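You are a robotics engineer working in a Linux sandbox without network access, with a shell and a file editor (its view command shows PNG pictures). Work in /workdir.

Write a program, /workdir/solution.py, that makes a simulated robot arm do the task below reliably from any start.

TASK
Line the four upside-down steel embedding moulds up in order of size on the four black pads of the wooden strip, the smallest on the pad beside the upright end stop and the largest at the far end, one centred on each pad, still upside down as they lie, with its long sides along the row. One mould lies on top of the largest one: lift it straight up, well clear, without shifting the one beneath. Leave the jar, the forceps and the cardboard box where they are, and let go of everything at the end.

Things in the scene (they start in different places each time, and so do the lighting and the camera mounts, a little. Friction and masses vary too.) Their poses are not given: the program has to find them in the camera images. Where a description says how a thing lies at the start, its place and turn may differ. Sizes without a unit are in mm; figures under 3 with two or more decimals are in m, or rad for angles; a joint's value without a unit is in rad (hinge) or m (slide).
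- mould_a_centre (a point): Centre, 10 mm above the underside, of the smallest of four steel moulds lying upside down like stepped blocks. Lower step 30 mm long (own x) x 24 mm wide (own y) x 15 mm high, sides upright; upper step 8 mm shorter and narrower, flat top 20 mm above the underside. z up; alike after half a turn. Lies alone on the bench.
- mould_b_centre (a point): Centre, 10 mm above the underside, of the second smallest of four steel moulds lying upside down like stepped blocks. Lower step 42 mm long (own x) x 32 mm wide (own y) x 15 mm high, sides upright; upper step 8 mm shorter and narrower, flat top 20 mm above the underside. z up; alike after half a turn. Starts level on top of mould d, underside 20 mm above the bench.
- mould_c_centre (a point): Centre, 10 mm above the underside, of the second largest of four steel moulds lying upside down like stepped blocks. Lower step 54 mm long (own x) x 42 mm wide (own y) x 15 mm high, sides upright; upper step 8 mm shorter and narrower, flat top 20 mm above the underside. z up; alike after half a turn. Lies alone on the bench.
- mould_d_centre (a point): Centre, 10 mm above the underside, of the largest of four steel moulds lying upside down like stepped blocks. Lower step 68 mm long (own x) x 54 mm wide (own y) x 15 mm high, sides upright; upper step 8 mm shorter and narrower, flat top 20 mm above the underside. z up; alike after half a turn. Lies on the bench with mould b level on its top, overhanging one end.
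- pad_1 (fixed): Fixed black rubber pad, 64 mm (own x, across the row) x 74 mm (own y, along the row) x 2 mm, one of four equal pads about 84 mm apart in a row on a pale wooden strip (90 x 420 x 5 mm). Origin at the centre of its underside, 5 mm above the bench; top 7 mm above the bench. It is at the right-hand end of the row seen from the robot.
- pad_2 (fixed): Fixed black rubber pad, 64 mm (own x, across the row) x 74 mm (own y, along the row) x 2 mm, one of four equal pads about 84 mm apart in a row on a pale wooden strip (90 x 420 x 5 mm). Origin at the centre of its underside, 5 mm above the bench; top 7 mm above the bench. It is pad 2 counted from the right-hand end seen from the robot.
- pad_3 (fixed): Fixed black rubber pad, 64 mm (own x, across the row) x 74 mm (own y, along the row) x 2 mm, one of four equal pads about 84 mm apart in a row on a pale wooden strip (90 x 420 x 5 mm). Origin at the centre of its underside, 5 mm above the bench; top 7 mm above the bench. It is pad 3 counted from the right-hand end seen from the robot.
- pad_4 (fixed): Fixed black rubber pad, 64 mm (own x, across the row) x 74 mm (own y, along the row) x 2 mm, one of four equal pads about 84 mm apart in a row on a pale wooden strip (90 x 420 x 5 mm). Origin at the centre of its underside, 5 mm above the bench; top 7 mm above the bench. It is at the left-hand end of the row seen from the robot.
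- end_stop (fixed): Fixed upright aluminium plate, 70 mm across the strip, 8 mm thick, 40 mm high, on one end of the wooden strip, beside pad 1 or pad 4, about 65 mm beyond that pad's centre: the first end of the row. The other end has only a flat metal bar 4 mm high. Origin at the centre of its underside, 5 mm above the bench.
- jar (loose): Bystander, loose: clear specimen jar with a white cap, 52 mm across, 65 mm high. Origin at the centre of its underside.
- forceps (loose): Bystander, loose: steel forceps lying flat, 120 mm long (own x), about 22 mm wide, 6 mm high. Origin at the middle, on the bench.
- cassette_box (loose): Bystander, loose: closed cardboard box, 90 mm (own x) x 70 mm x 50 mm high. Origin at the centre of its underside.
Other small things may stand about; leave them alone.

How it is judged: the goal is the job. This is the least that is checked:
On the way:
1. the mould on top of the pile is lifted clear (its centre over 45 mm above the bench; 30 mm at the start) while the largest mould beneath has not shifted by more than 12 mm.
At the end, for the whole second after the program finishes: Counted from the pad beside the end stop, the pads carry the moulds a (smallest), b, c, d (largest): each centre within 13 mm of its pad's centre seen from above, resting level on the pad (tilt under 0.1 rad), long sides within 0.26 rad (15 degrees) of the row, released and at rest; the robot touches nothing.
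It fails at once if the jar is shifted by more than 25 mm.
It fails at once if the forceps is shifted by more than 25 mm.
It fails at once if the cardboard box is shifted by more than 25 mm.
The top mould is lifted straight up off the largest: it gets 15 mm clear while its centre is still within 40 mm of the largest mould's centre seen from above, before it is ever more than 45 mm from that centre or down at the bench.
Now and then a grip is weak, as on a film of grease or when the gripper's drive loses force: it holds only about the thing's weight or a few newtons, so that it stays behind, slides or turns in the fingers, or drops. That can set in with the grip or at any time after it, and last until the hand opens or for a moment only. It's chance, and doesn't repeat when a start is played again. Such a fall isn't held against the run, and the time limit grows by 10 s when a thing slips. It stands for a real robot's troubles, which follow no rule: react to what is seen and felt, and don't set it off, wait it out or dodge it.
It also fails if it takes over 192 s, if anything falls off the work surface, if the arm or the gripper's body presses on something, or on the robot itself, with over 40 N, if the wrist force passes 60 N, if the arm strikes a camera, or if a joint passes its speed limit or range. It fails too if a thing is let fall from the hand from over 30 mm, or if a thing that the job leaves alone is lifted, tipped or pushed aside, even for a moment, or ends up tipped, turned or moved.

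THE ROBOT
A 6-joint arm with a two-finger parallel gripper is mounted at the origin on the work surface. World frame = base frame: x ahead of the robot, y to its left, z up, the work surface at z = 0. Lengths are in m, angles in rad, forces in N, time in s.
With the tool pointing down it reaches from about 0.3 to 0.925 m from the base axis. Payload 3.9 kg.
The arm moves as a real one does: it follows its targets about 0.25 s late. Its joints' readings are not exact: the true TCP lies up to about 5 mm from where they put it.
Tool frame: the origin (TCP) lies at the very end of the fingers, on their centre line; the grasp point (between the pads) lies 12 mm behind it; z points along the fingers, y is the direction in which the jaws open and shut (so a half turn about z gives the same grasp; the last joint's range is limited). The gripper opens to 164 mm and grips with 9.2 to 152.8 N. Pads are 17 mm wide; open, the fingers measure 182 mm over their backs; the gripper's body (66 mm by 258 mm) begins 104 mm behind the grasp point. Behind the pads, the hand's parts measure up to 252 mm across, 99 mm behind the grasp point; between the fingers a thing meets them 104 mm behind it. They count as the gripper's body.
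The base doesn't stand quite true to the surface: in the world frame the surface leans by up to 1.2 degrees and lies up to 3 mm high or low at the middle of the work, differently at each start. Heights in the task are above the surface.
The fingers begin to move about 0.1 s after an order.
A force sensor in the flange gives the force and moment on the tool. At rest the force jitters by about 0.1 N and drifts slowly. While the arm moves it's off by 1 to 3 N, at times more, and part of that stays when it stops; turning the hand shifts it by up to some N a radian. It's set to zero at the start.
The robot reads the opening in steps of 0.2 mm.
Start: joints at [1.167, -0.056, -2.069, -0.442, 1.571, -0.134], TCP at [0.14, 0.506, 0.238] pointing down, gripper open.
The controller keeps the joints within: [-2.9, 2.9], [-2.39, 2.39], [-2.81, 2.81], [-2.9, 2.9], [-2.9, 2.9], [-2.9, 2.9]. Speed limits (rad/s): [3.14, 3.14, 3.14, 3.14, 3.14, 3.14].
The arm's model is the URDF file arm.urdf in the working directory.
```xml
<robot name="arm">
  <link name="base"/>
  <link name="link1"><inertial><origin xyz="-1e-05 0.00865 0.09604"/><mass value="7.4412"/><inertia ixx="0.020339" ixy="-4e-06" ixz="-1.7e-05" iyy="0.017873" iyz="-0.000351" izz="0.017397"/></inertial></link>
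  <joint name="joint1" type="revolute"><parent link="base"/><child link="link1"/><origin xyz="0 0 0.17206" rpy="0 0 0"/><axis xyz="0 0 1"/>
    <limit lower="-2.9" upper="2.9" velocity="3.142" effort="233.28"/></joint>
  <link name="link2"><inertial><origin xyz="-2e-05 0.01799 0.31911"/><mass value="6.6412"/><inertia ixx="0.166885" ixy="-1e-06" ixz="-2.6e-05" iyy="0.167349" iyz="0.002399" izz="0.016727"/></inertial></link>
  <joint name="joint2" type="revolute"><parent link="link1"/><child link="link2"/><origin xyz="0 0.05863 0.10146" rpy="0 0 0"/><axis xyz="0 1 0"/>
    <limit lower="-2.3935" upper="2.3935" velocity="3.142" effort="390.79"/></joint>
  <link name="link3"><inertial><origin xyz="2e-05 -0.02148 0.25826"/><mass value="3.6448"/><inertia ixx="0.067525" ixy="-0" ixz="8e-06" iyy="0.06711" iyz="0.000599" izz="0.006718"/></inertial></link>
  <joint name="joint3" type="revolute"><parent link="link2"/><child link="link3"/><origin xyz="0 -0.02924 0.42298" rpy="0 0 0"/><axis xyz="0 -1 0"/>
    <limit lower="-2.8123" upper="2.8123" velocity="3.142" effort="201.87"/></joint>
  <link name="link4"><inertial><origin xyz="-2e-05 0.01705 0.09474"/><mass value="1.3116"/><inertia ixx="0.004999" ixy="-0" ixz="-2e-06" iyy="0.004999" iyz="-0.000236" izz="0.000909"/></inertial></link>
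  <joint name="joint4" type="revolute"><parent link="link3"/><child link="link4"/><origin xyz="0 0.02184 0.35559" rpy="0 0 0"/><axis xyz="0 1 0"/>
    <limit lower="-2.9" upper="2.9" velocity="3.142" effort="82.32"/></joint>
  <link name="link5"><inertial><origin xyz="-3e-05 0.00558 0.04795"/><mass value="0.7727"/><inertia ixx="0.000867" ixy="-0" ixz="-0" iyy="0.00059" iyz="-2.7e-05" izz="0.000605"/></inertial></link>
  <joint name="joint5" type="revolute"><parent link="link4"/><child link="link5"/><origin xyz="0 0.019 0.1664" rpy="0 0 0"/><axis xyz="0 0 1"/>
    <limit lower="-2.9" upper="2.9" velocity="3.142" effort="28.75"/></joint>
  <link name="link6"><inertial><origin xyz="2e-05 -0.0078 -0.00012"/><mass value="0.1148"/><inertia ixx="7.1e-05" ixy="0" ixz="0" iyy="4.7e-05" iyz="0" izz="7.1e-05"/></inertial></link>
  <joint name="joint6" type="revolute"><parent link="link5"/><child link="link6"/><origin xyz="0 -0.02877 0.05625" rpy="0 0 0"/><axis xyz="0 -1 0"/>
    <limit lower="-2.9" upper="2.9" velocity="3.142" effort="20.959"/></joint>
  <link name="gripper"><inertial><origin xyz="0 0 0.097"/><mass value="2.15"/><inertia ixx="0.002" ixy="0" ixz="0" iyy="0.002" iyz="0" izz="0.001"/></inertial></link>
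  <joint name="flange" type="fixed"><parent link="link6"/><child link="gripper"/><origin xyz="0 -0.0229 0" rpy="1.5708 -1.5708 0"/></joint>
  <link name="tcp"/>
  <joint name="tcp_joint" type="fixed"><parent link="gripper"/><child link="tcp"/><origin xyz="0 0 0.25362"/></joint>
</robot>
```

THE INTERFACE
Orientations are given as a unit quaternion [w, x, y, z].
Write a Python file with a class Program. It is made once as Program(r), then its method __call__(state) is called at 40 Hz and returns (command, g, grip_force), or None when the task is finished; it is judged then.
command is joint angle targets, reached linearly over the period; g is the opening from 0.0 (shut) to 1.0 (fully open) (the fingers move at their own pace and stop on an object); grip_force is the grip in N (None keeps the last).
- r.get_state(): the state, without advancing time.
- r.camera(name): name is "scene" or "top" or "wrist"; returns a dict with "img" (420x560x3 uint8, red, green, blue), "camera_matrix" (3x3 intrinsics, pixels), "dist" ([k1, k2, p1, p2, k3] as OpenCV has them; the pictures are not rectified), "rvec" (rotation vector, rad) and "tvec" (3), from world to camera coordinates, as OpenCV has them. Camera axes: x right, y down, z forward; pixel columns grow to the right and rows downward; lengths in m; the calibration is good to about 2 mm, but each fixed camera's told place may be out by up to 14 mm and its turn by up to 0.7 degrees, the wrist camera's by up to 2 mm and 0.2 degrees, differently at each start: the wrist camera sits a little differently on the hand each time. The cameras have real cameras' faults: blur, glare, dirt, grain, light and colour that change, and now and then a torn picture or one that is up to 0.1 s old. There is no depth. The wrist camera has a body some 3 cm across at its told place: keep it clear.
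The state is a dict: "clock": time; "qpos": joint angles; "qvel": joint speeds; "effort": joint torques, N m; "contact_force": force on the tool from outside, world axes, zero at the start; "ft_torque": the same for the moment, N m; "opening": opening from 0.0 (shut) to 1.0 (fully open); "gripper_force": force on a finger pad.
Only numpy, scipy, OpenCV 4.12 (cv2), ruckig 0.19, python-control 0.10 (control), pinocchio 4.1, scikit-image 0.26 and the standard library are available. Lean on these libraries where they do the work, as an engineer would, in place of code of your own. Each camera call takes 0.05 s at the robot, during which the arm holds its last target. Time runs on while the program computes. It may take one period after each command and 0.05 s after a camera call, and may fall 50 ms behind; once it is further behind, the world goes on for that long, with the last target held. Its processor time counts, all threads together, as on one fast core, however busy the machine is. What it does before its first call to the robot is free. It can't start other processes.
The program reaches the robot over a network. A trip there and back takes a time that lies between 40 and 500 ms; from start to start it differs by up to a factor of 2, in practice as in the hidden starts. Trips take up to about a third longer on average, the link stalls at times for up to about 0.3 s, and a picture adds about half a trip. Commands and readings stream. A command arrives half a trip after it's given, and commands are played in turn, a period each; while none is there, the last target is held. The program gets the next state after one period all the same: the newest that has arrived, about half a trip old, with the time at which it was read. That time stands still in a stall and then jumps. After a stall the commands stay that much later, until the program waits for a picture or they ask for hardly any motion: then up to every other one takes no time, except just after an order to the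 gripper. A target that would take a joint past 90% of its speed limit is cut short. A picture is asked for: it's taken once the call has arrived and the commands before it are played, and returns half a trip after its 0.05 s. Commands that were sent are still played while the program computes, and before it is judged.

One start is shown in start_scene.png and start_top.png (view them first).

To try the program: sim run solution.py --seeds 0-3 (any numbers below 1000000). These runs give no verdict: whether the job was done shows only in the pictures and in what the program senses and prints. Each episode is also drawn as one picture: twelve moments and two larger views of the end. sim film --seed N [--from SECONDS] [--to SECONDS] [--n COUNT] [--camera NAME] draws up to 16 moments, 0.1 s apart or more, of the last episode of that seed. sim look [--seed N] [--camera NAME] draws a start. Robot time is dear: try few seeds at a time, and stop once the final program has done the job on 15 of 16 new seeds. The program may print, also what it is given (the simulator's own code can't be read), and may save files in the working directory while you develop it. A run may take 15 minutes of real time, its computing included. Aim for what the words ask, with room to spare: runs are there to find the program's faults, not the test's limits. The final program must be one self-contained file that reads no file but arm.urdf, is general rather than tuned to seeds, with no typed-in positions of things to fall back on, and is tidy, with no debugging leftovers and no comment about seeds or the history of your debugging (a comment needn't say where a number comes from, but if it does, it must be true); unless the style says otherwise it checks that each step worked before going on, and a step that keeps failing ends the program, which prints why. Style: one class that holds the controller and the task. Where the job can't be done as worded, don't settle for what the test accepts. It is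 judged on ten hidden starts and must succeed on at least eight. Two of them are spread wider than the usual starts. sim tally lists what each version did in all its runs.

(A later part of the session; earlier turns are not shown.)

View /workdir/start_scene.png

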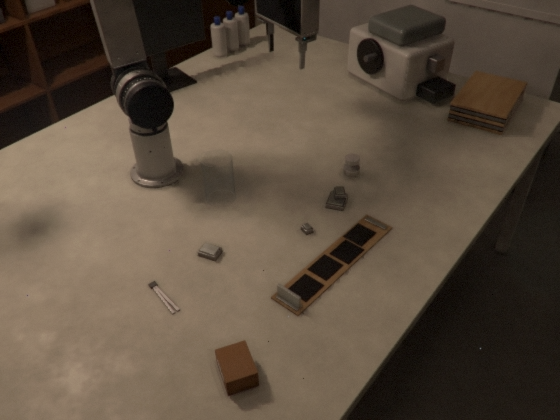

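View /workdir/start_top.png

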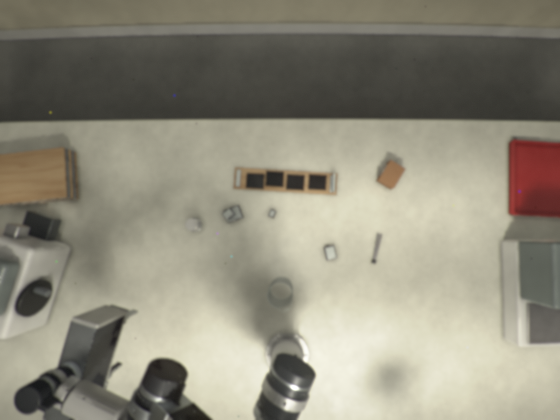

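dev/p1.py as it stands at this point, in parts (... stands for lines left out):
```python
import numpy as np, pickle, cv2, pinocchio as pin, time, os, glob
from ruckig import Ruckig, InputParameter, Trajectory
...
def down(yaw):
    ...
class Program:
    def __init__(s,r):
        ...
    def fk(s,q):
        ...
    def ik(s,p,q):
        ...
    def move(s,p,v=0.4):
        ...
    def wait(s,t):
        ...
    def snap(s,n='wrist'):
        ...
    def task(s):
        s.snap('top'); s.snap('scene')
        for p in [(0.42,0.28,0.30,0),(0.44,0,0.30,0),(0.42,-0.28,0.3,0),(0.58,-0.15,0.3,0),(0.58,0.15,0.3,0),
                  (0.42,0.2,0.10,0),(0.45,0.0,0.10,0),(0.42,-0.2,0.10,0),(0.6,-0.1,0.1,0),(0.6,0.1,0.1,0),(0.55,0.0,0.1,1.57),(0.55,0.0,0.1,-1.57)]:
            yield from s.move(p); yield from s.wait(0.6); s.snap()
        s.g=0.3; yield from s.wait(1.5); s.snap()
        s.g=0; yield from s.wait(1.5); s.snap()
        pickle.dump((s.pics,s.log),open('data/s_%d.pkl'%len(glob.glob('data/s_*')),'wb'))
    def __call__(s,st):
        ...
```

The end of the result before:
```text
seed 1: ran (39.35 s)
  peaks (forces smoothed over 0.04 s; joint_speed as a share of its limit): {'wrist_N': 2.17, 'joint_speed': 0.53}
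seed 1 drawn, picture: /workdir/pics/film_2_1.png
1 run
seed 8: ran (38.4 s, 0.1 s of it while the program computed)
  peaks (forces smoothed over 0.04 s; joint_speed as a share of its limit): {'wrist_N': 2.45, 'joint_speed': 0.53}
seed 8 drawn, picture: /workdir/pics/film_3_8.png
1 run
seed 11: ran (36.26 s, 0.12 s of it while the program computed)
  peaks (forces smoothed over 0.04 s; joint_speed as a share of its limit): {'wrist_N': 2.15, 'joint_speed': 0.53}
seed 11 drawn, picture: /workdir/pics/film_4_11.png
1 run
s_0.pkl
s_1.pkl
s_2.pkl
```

```bash
cd /workdir; cat > dev/show.py <<'E'
import pickle,cv2,numpy as np,sys
np.set_printoptions(precision=4,suppress=True,linewidth=150)
for k in range(3):
    P,L=pickle.load(open(f'data/s_{k}.pkl','rb'))
    im=[p['img'][:290,:,::-1] for p in P[2:]]+[P[1]['img'][100:390,:,::-1]]
    cv2.imwrite(f'pics/m{k}.png',np.vstack([np.hstack(im[i:i+3]) for i in range(0,15,3)]))
    for c in P[2:]:
        C=np.eye(4);C[:3,:3]=cv2.Rodrigues(np.array(c['rvec']))[0];C[:3,3]=np.ravel(c['tvec'])
        X=np.linalg.inv(c['T'])@np.linalg.inv(C); print(k,round(c['st']['clock'],2),X[:3,3]*1e3,cv2.Rodrigues(X[:3,:3])[0].ravel(),(c['T'][:3,3]-c['cmd'][:3])*1e3,c['st']['contact_force'])
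    print(c['camera_matrix'],c['dist'])
E
python dev/show.py
```

View /workdir/pics/m0.png

View /workdir/pics/m1.png

View /workdir/pics/m2.png

```text
0 4.13 [  74.7587   17.4816 -233.5934] [-0.1694 -0.1674  1.5621] [-0.0804  0.0686 -0.0211] [-7.6915  0.6147 -0.4617]
0 6.74 [  75.1311   17.6626 -233.7215] [-0.1692 -0.1675  1.5634] [-0.0111  0.0511 -0.0013] [-7.3402  0.7394  0.061 ]
0 9.28 [  75.1531   17.5067 -233.6744] [-0.1693 -0.1676  1.5634] [ 0.0103  0.1138 -0.0084] [-7.2884  0.6386 -0.0804]
0 11.73 [  74.8263   18.2245 -233.7978] [-0.1691 -0.1674  1.5638] [-0.0231 -0.0607  0.0287] [-7.3787 -0.3856 -0.2161]
0 14.36 [  75.121    18.346  -233.7026] [-0.1692 -0.1676  1.5638] [ 0.0122 -0.1189 -0.0066] [-7.4857 -0.2248  0.1142]
0 16.86 [  75.442    17.9493 -234.1297] [-0.1689 -0.1674  1.5636] [0.0971 0.0012 0.0963] [-7.1188  0.168   0.3733]
0 19.24 [  75.0648   17.5498 -233.7504] [-0.1691 -0.1674  1.5635] [0.0192 0.0235 0.025 ] [-7.1586  0.5101  0.0628]
0 21.6 [  75.1833   17.5635 -233.7011] [-0.169  -0.1676  1.5634] [ 0.0439  0.1297 -0.0022] [-7.1824  0.5997  0.0129]
0 24.13 [  75.0139   18.0177 -233.7153] [-0.1694 -0.1675  1.5637] [-0.0354 -0.0741  0.0089] [-7.4398 -0.2434  0.0153]
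0 26.44 [  75.1277   18.2513 -233.7105] [-0.1691 -0.1677  1.5638] [ 0.0025 -0.1101 -0.0093] [-7.1722 -0.5063 -0.1531]
0 29.35 [  75.361    18.1878 -233.6475] [-0.169  -0.1679  1.5653] [ 0.03   -0.0058 -0.0066] [ 1.5089  1.6991 -0.2346]
0 33.33 [  75.1575   17.7784 -233.7142] [-0.1692 -0.1673  1.5621] [-0.0014 -0.02   -0.0003] [-8.2148  8.9494  0.2324]
0 35.52 [  75.1228   17.8907 -233.703 ] [-0.1692 -0.1676  1.5636] [ 0.0021 -0.0046  0.0002] [-8.5607  8.7108  0.0451]
0 37.81 [  75.1252   17.8925 -233.702 ] [-0.1692 -0.1675  1.5636] [0.0054 0.0008 0.0023] [-8.195   8.8994  0.3512]
[[379.89     0.     279.5   ]
 [  0.     380.9983 209.5   ]
 [  0.       0.       1.    ]] [-0.0809  0.06    0.      0.      0.    ]
1 4.02 [  74.5709   17.2729 -233.5975] [-0.1694 -0.1673  1.5612] [-0.13    0.0885 -0.0361] [-2.5124  8.5777 -0.0833]
1 6.46 [  75.1311   17.5901 -233.732 ] [-0.1692 -0.1675  1.5635] [0.0059 0.2027 0.0001] [-2.1335  8.55   -0.2327]
1 9.03 [  75.146    17.3906 -233.6644] [-0.1696 -0.1676  1.5634] [-0.0065  0.0642 -0.0121] [-2.3259  8.8073 -0.1665]
1 11.36 [  74.8866   18.1572 -233.8054] [-0.1689 -0.1674  1.5638] [-0.0206 -0.0595  0.0268] [-2.7474  7.6871 -0.3928]
1 14.01 [  75.1309   18.2598 -233.7089] [-0.1694 -0.1674  1.5638] [ 0.012  -0.1113 -0.0047] [-2.6452  7.8603 -0.2109]
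1 16.46 [  75.3513   17.9367 -234.0409] [-0.169  -0.1674  1.5636] [0.0646 0.068  0.08  ] [-2.3843  8.1696  0.1607]
1 18.81 [  75.0385   17.4592 -233.7438] [-0.1693 -0.1672  1.5635] [0.0227 0.0564 0.0258] [-2.452   8.4037 -0.1345]
1 21.22 [  75.163    17.7028 -233.71  ] [-0.169  -0.1676  1.5634] [ 0.0207  0.0755 -0.0056] [-2.5223  8.5382  0.0176]
1 23.53 [  74.84     18.1189 -233.7202] [-0.1692 -0.1676  1.5637] [-0.0961 -0.173   0.0153] [-3.0002  7.8638 -0.3539]
1 25.82 [  75.1209   18.1965 -233.6961] [-0.1691 -0.1677  1.5637] [ 0.0148 -0.1137  0.0031] [-2.5203  7.392  -0.1537]
1 28.68 [  75.4048   18.261  -233.6373] [-0.1689 -0.1679  1.5658] [ 0.0352  0.015  -0.0068] [ 1.6635 -0.0499  0.0676]
1 32.53 [  75.1487   17.7933 -233.7019] [-0.1693 -0.1674  1.5623] [ 0.0001 -0.0529  0.0042] [ 6.2496 12.6674 -0.3208]
1 34.67 [  75.1246   17.8914 -233.707 ] [-0.1692 -0.1676  1.5636] [ 0.001  -0.0017 -0.002 ] [ 6.0788 12.9143 -0.0261]
1 36.75 [  75.1227   17.8929 -233.7037] [-0.1692 -0.1676  1.5636] [ 0.0048 -0.0058  0.0008] [ 6.286  12.6635 -0.0769]
[[379.89     0.     279.5   ]
 [  0.     380.9983 209.5   ]
 [  0.       0.       1.    ]] [-0.0809  0.06    0.      0.      0.    ]
2 3.52 [  74.8756   17.6233 -233.6392] [-0.1693 -0.1675  1.5626] [-0.1195  0.0954 -0.0392] [-2.6031  2.3491 -0.0483]
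2 5.91 [  75.1369   17.206  -233.7507] [-0.1692 -0.1675  1.5637] [0.0063 0.2744 0.0205] [-1.6937  2.4584  0.1443]
2 8.27 [  75.1476   17.5492 -233.6889] [-0.1692 -0.1676  1.5634] [ 0.0131  0.1505 -0.0157] [-1.9978  2.6035  0.1161]
2 10.47 [  74.9424   18.1047 -233.7789] [-0.1691 -0.1674  1.5637] [-0.0466 -0.0999  0.0369] [-2.1785  1.8619  0.2485]
2 12.88 [  75.1312   18.2049 -233.7007] [-0.1692 -0.1676  1.5638] [ 0.0115 -0.1296 -0.0013] [-1.8319  1.643  -0.0407]
2 15.11 [  75.3194   17.9184 -233.9652] [-0.1691 -0.1675  1.5636] [ 0.2618 -0.0215  0.263 ] [-1.7641  2.0946  0.6366]
2 17.41 [  75.0377   17.503  -233.7136] [-0.1692 -0.1675  1.5635] [0.0544 0.1168 0.0513] [-2.285   2.3301  0.1474]
2 19.52 [  75.1688   17.5816 -233.6981] [-0.1692 -0.1676  1.5635] [ 0.0185  0.178  -0.0053] [-1.8772  2.7104  0.2533]
2 21.77 [  74.879    18.088  -233.7205] [-0.1692 -0.1676  1.5637] [-0.087  -0.1165  0.0144] [-2.7981  1.9916 -0.0439]
2 23.96 [  75.1237   18.2786 -233.7133] [-0.169  -0.1677  1.5637] [ 0.002  -0.1303 -0.008 ] [-2.2     1.6944  0.2142]
2 26.69 [  75.2623   18.0498 -233.6724] [-0.1691 -0.1677  1.5645] [ 0.0204 -0.0223 -0.0006] [ 0.7404  0.1834 -0.1105]
2 30.54 [  75.1467   17.8006 -233.7059] [-0.1693 -0.1674  1.5624] [-0.004  -0.0531  0.0006] [0.1219 5.181  0.3172]
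2 32.61 [  75.122    17.8899 -233.7049] [-0.1692 -0.1676  1.5636] [ 0.0019 -0.0062  0.0014] [0.2021 5.2407 0.4214]
2 34.67 [  75.1164   17.8928 -233.701 ] [-0.1692 -0.1676  1.5636] [ 0.0064 -0.0125  0.0052] [0.0027 5.005  0.1457]
[[379.89     0.     279.5   ]
 [  0.     380.9983 209.5   ]
 [  0.       0.       1.    ]] [-0.0809  0.06    0.      0.      0.    ]
```

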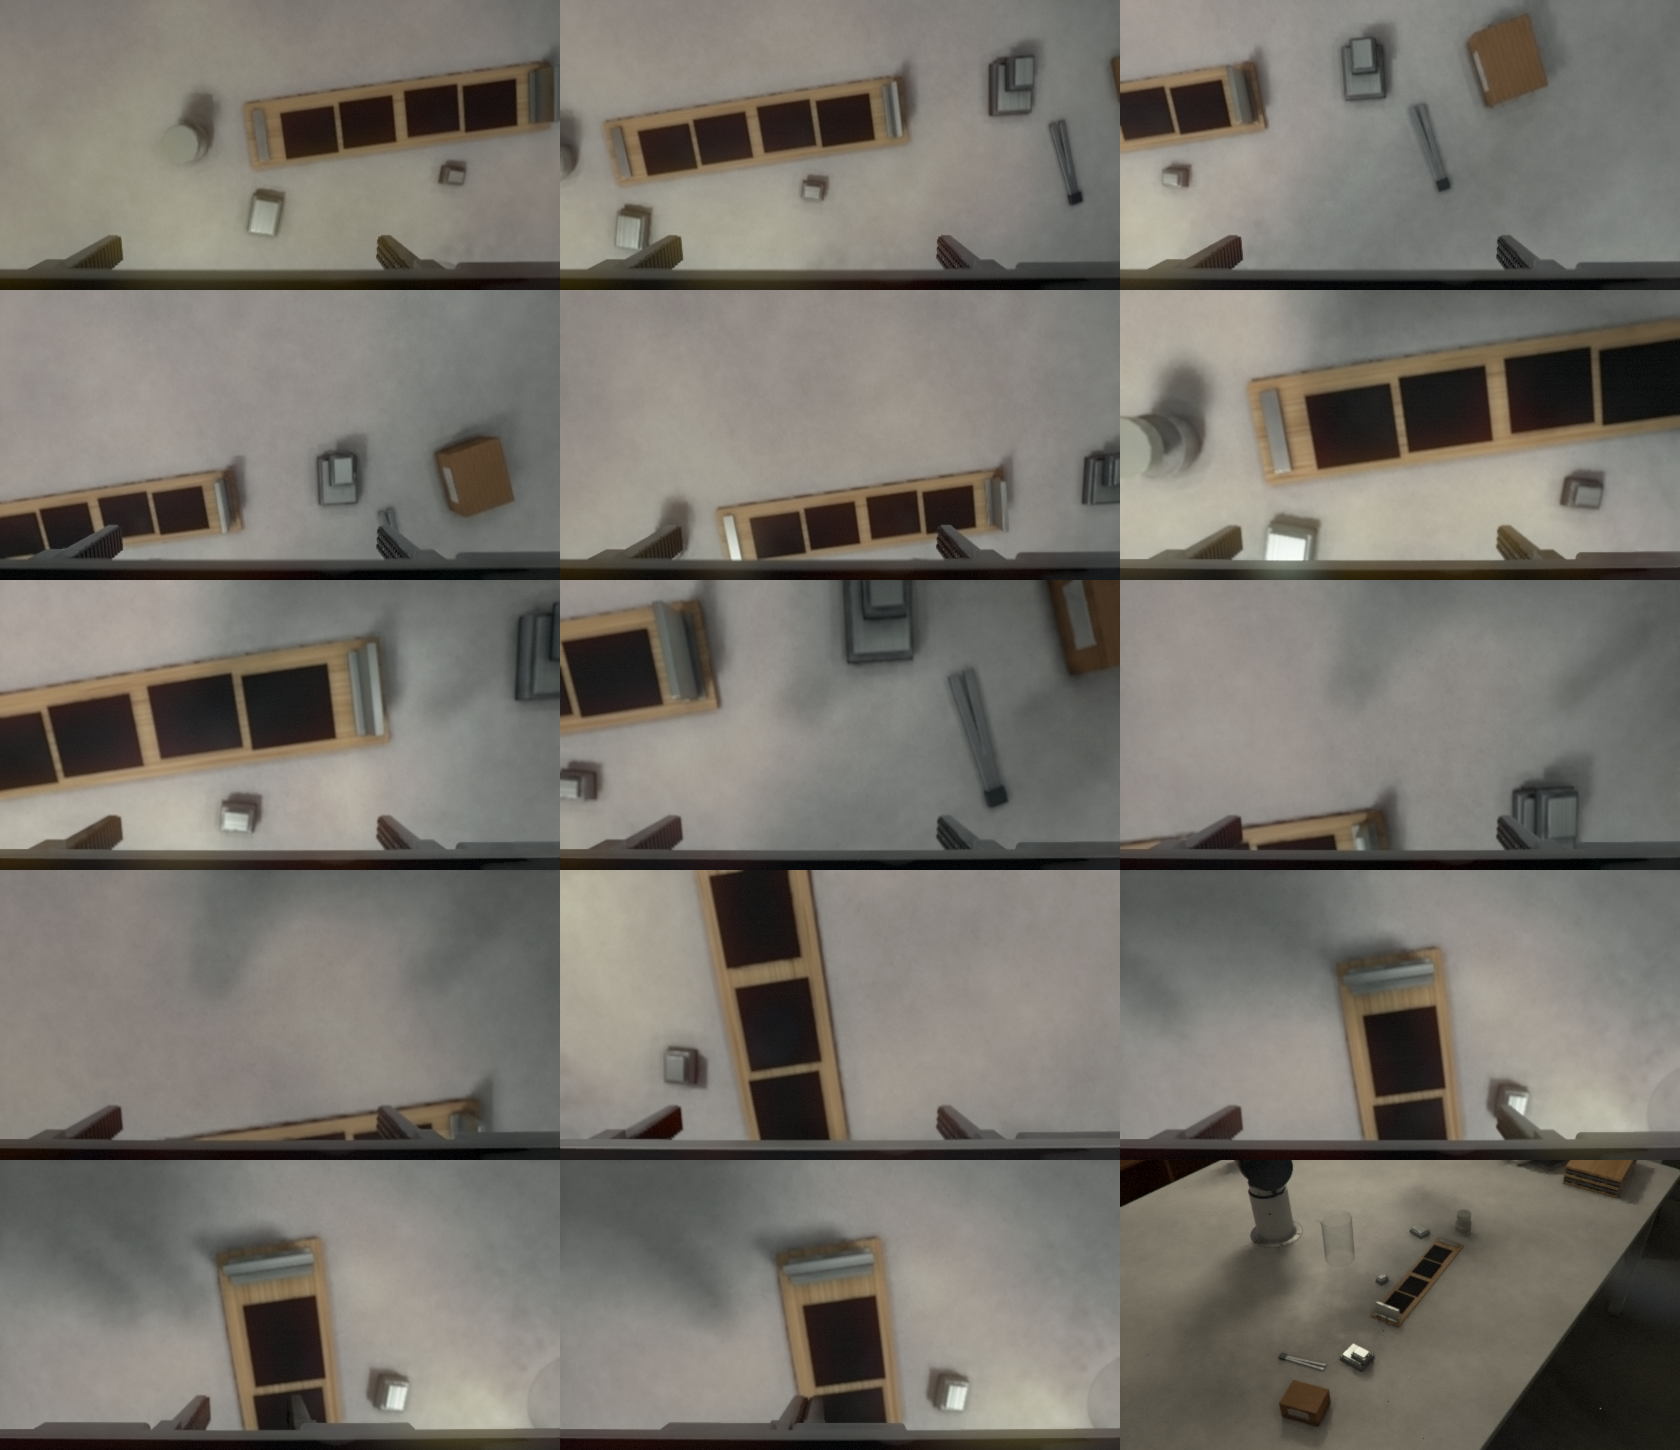

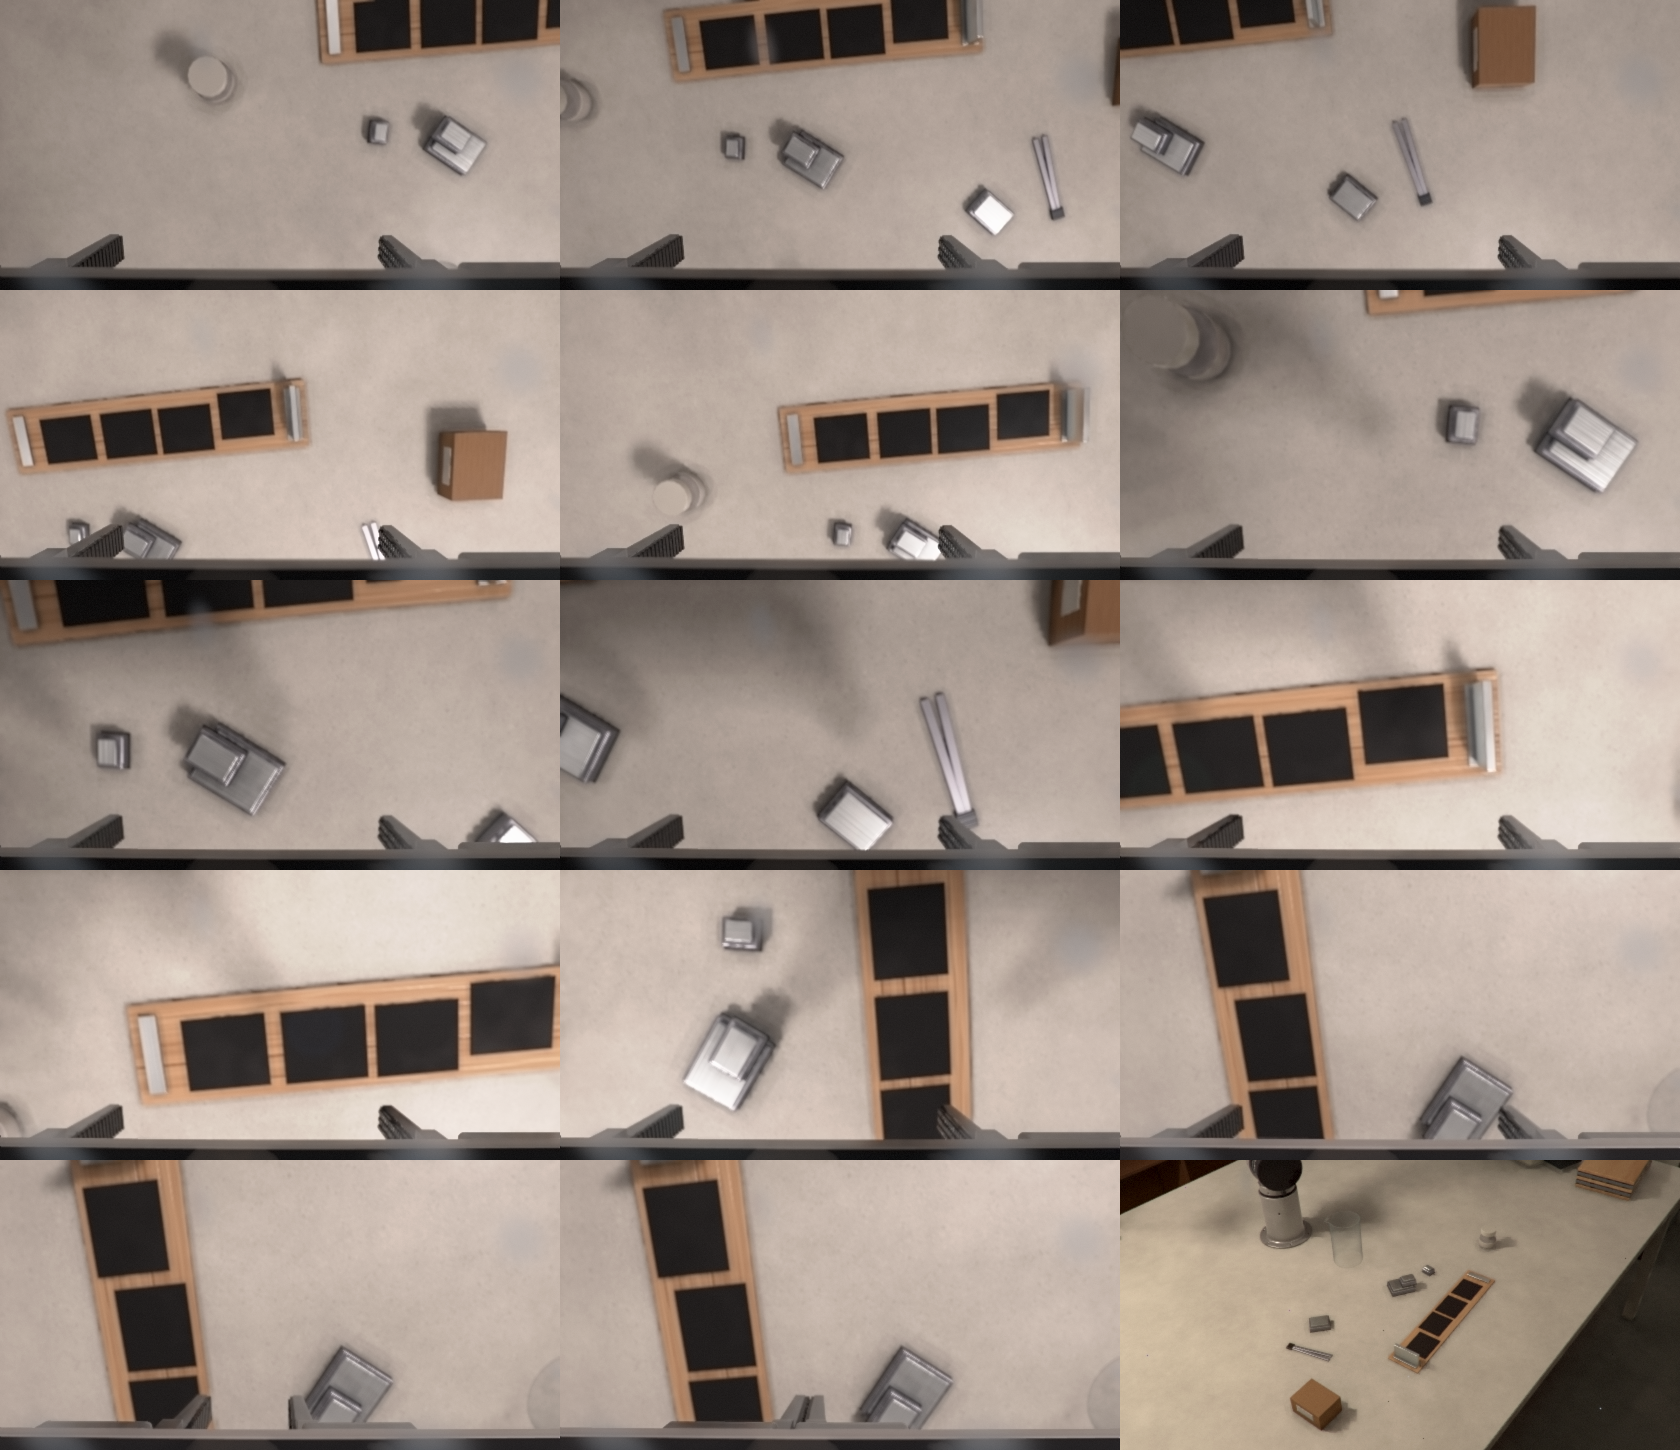

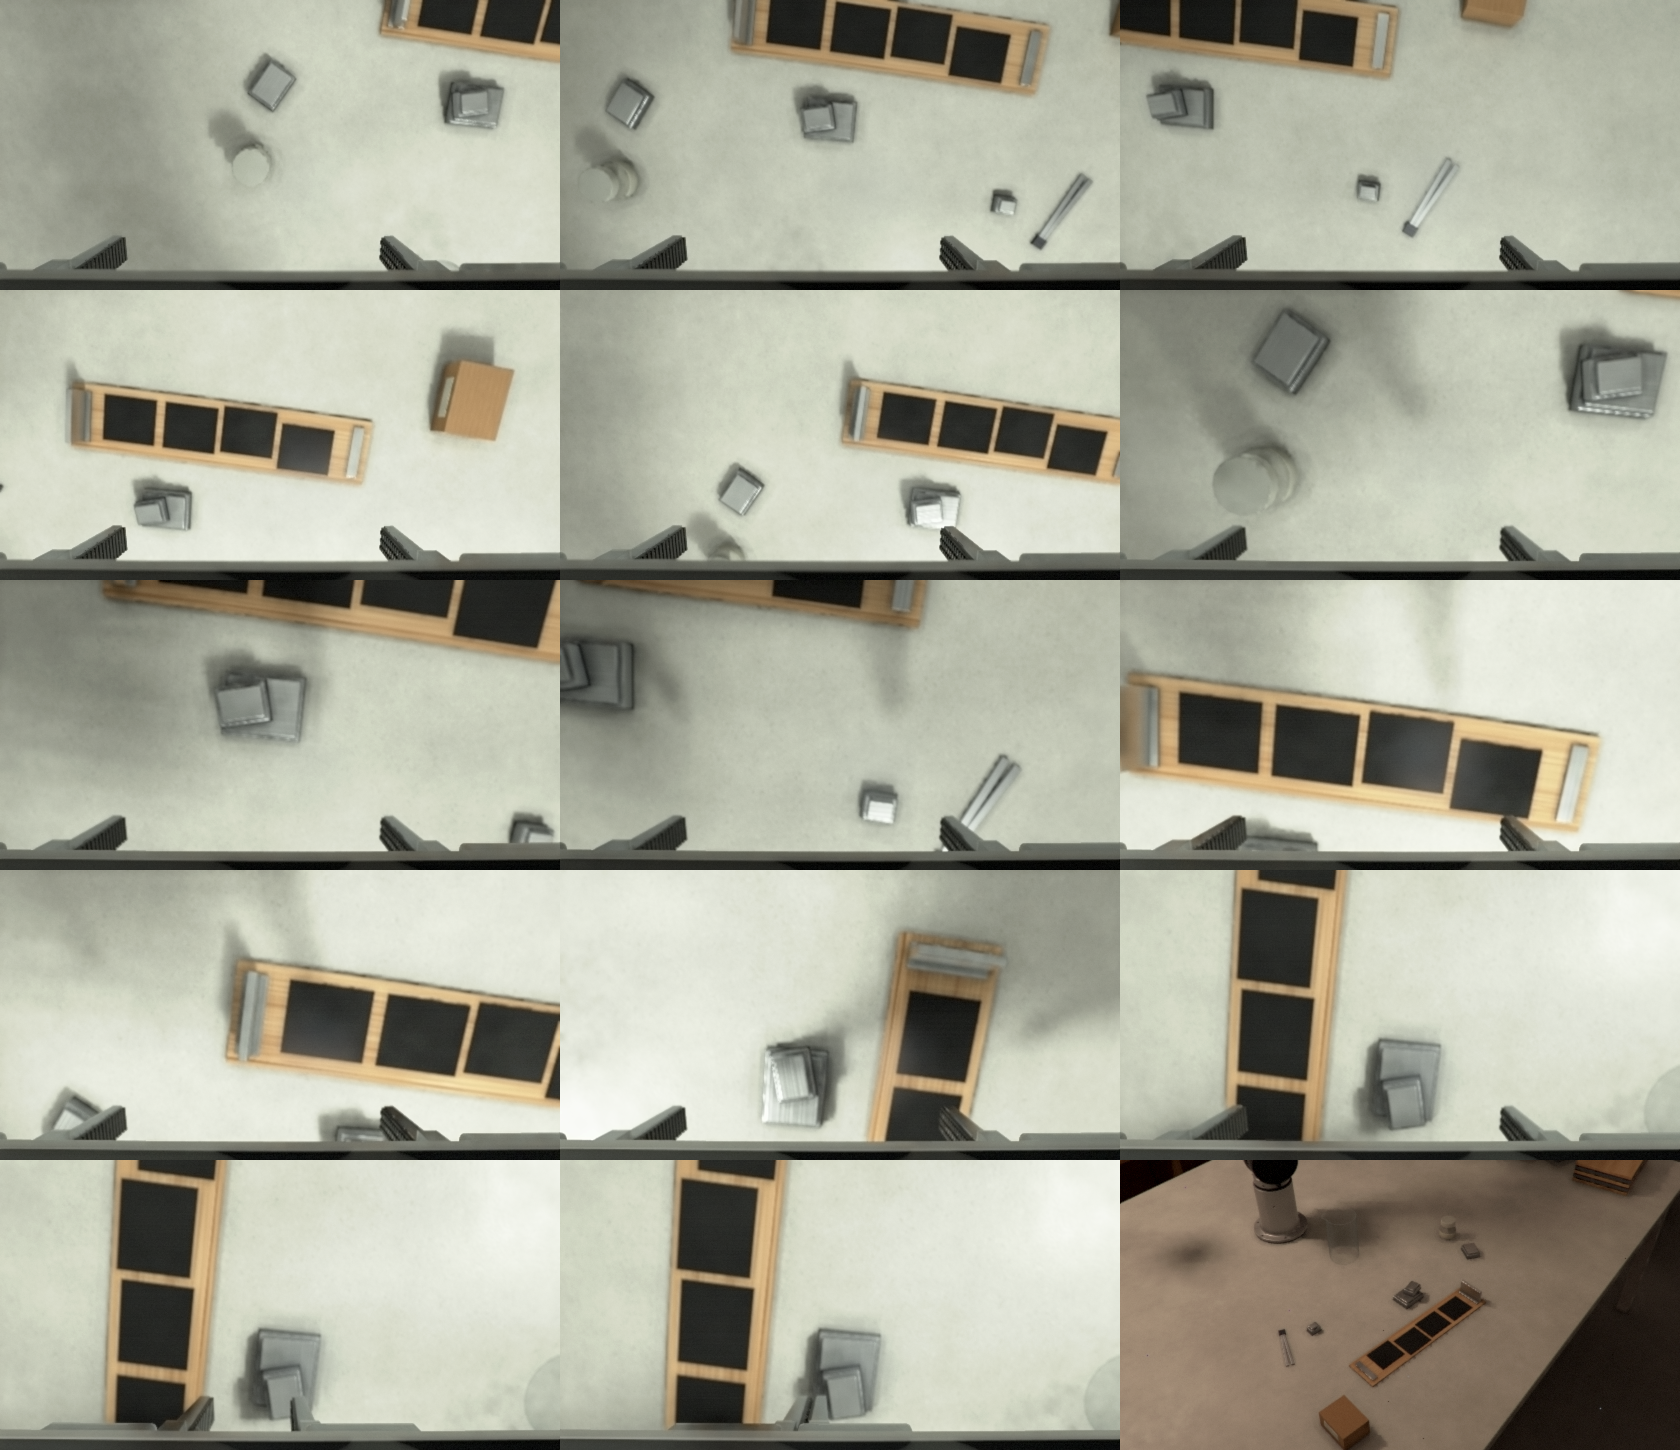

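```bash
cd /workdir; cat > dev/z.py <<'E'
import pickle,cv2,numpy as np,sys
D=[pickle.load(open(f'data/s_{k}.pkl','rb'))[0] for k in range(3)]
cr=[(0,8,238,235),(0,12,122,197),(0,14,388,230),(0,9,320,45),(1,7,465,153),(1,8,235,188),(1,9,293,235),(1,12,168,190),(2,8,262,125),(2,7,170,60),(2,12,235,213),(2,13,283,210)]
im=[]
for k,i,u,v in cr:
    im.append(cv2.resize(cv2.getRectSubPix(D[k][i]['img'][:,:,::-1].copy(),(130,130),(u,v)),None,fx=3,fy=3,interpolation=cv2.INTER_CUBIC))
cv2.imwrite('pics/m.png',np.vstack([np.hstack(im[i:i+4]) for i in range(0,12,4)]))
im=[]
for k in range(3):
    c=D[k][1]; I=cv2.resize(c['img'][:,:,::-1].copy(),None,fx=4,fy=4,interpolation=cv2.INTER_CUBIC); I=cv2.convertScaleAbs(I,alpha=2)
    for z in (0,.1,.12,.14):
        a=np.linspace(0,6.28,24); P=np.c_[.25+.045*np.cos(a),.045*np.sin(a),a*0+z]
        for p in cv2.projectPoints(P,np.array(c['rvec']),np.array(c['tvec']),np.array(c['camera_matrix']),np.array(c['dist']))[0][:,0]: cv2.circle(I,tuple(int(x) for x in (p+.5)*4),1,(0,0,255),-1)
    im.append(I[450:900,700:1100])
cv2.imwrite('pics/m0.png',np.hstack(im))
P,L=pickle.load(open(f'data/s_0.pkl','rb'))
for st,q,g in L[-125::4]: print(round(st['clock'],2),g,round(st['opening']*164,1),round(st['gripper_force'],1),end=' | ')
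E
python dev/z.py
```

View /workdir/pics/m.png

View /workdir/pics/m0.png

```text
32.48 1.0 163.9 0.0 | 32.6 1.0 163.9 0.0 | 33.42 0.3 163.9 0.0 | 33.55 0.3 163.9 0.0 | 33.65 0.3 163.9 0.0 | 33.74 0.3 163.9 0.0 | 33.83 0.3 163.9 0.0 | 33.94 0.3 163.0 0.0 | 34.06 0.3 149.1 0.0 | 34.16 0.3 134.4 0.0 | 34.25 0.3 120.8 0.0 | 34.31 0.3 112.1 0.0 | 34.41 0.3 97.3 0.0 | 34.53 0.3 78.7 0.0 | 34.61 0.3 67.4 0.0 | 34.71 0.3 53.4 0.0 | 34.83 0.3 49.6 0.0 | 35.64 0 49.3 0.0 | 35.73 0 49.3 0.0 | 35.83 0 49.3 0.0 | 35.92 0 49.3 0.0 | 36.04 0 49.3 0.0 | 36.16 0 49.3 0.0 | 36.25 0 41.1 0.0 | 36.35 0 27.0 0.0 | 36.38 0 22.1 0.0 | 36.47 0 9.8 0.0 | 36.62 0 0.5 0.0 | 36.75 0 0.5 0.0 | 36.8 0 0.5 0.0 | 36.85 0 0.5 0.0 | 37.06 0 0.5 0.0 |
```

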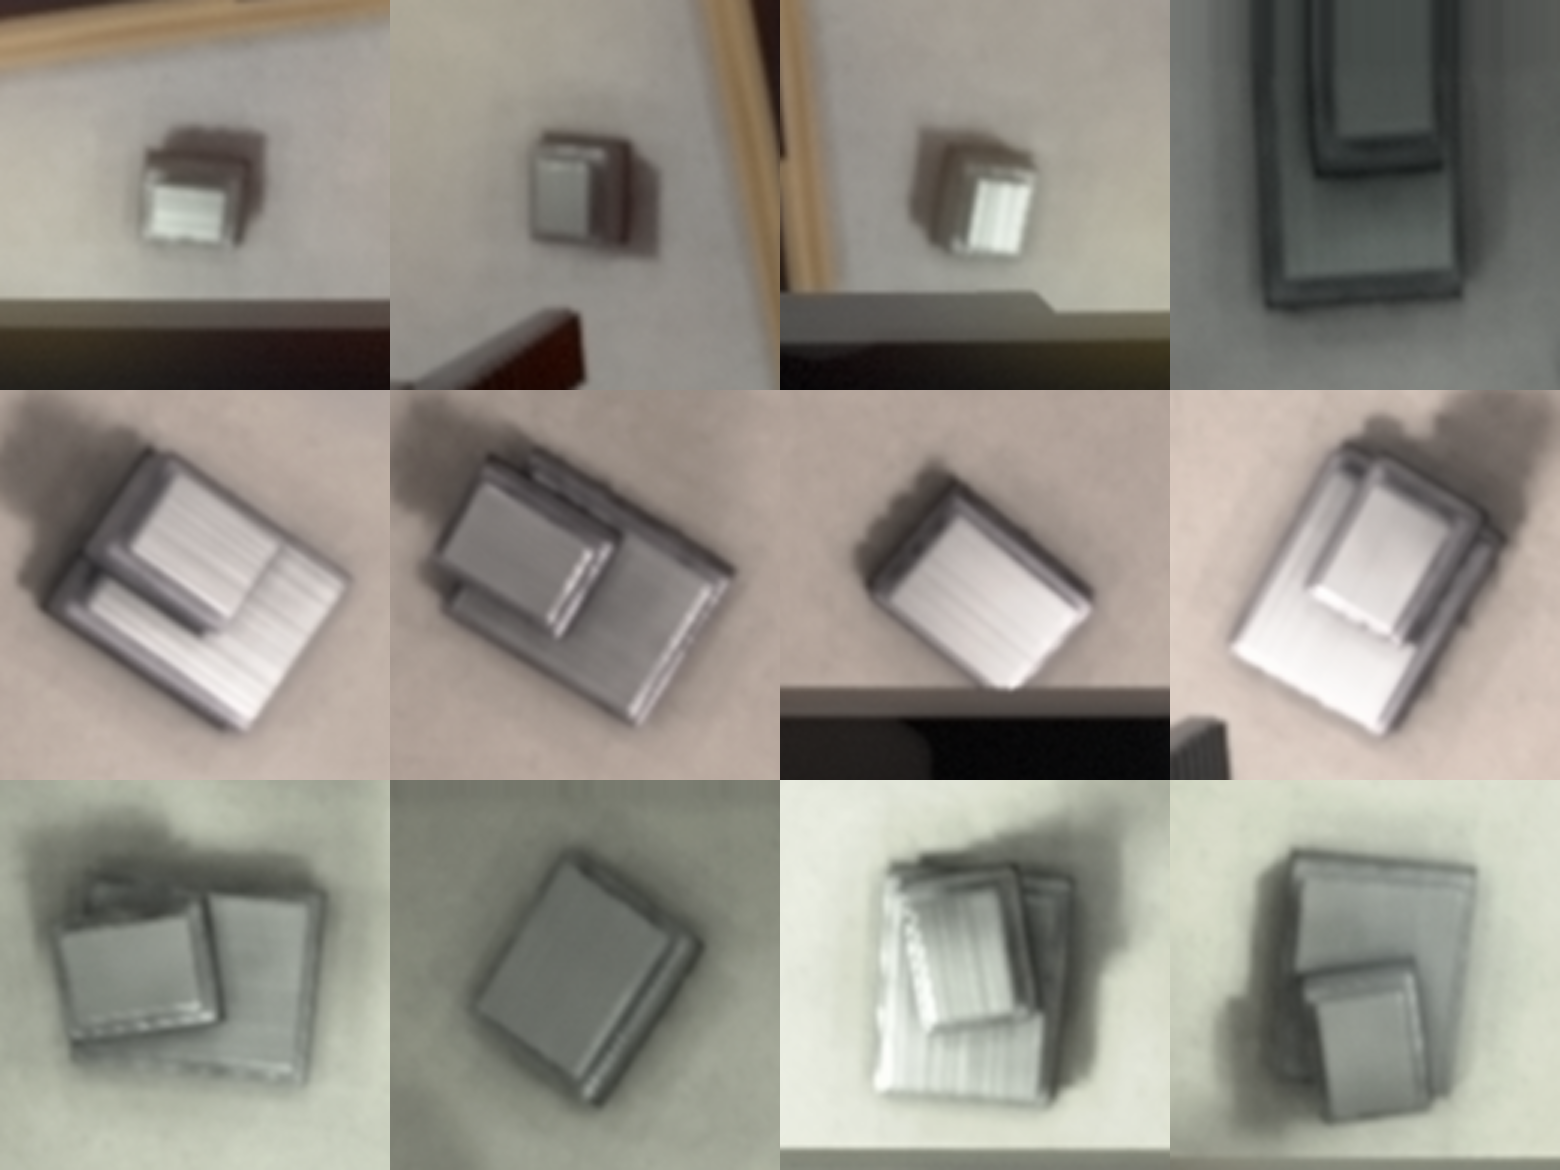

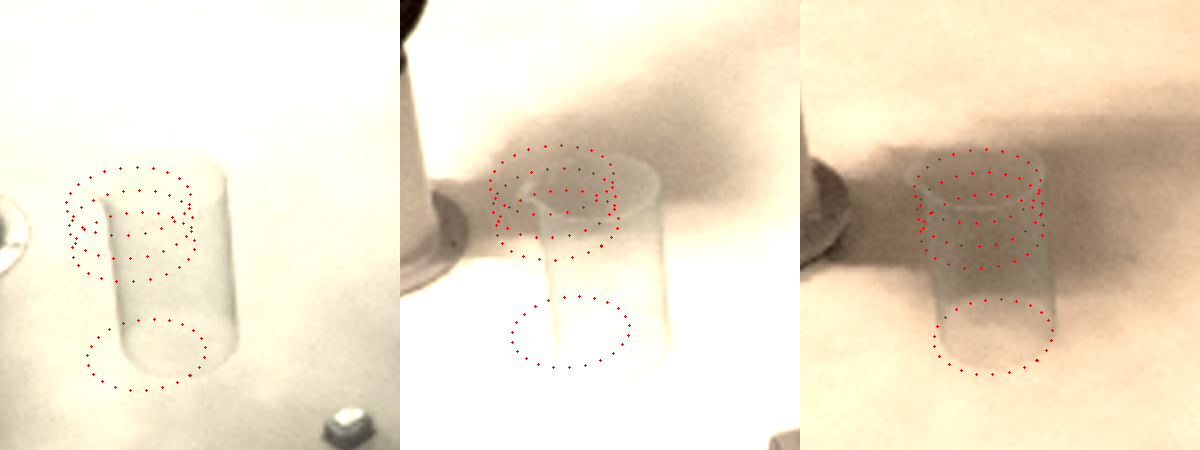

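```bash
cd /workdir; python - <<'E'
s=open('dev/p1.py').read()
a=s.index("        s.snap('top')"); b=s.index("        pickle.dump")
s=s[:a]+"""        for x,y in [(0.46,0.34),(0.54,0.19),(0.42,0.04),(0.54,-0.11),(0.44,-0.26),(0.5,-0.41)]:
            yield from s.move((x,y,0.35,1.5708)); yield from s.wait(0.4); s.snap()
"""+s[b:]
open('dev/p2.py','w').write(s)
E
for s in 4 6 9 12; do sim run dev/p2.py --seeds $s | head -2; done
python - <<'E'
import pickle,cv2,numpy as np
for j,ks in enumerate([(3,4),(5,6)]):
  im=[]
  for k in ks:
    P,L=pickle.load(open(f'data/s_{k}.pkl','rb')); im+=[p['img'][:290,:,::-1] for p in P]
  cv2.imwrite(f'pics/m{j}.png',np.vstack([np.hstack(im[i:i+3]) for i in range(0,12,3)]))
E
```

View /workdir/pics/m0.png

View /workdir/pics/m1.png

```text
seed 4: ran (14.82 s)
  peaks (forces smoothed over 0.04 s; joint_speed as a share of its limit): {'wrist_N': 2.19, 'joint_speed': 0.31}
seed 6: ran (13.09 s)
  peaks (forces smoothed over 0.04 s; joint_speed as a share of its limit): {'wrist_N': 3.23, 'joint_speed': 0.31}
seed 9: ran (14.35 s)
  peaks (forces smoothed over 0.04 s; joint_speed as a share of its limit): {'wrist_N': 2.11, 'joint_speed': 0.31}
seed 12: ran (15.25 s)
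  peaks (forces smoothed over 0.04 s; joint_speed as a share of its limit): {'wrist_N': 2.51, 'joint_speed': 0.29}
```

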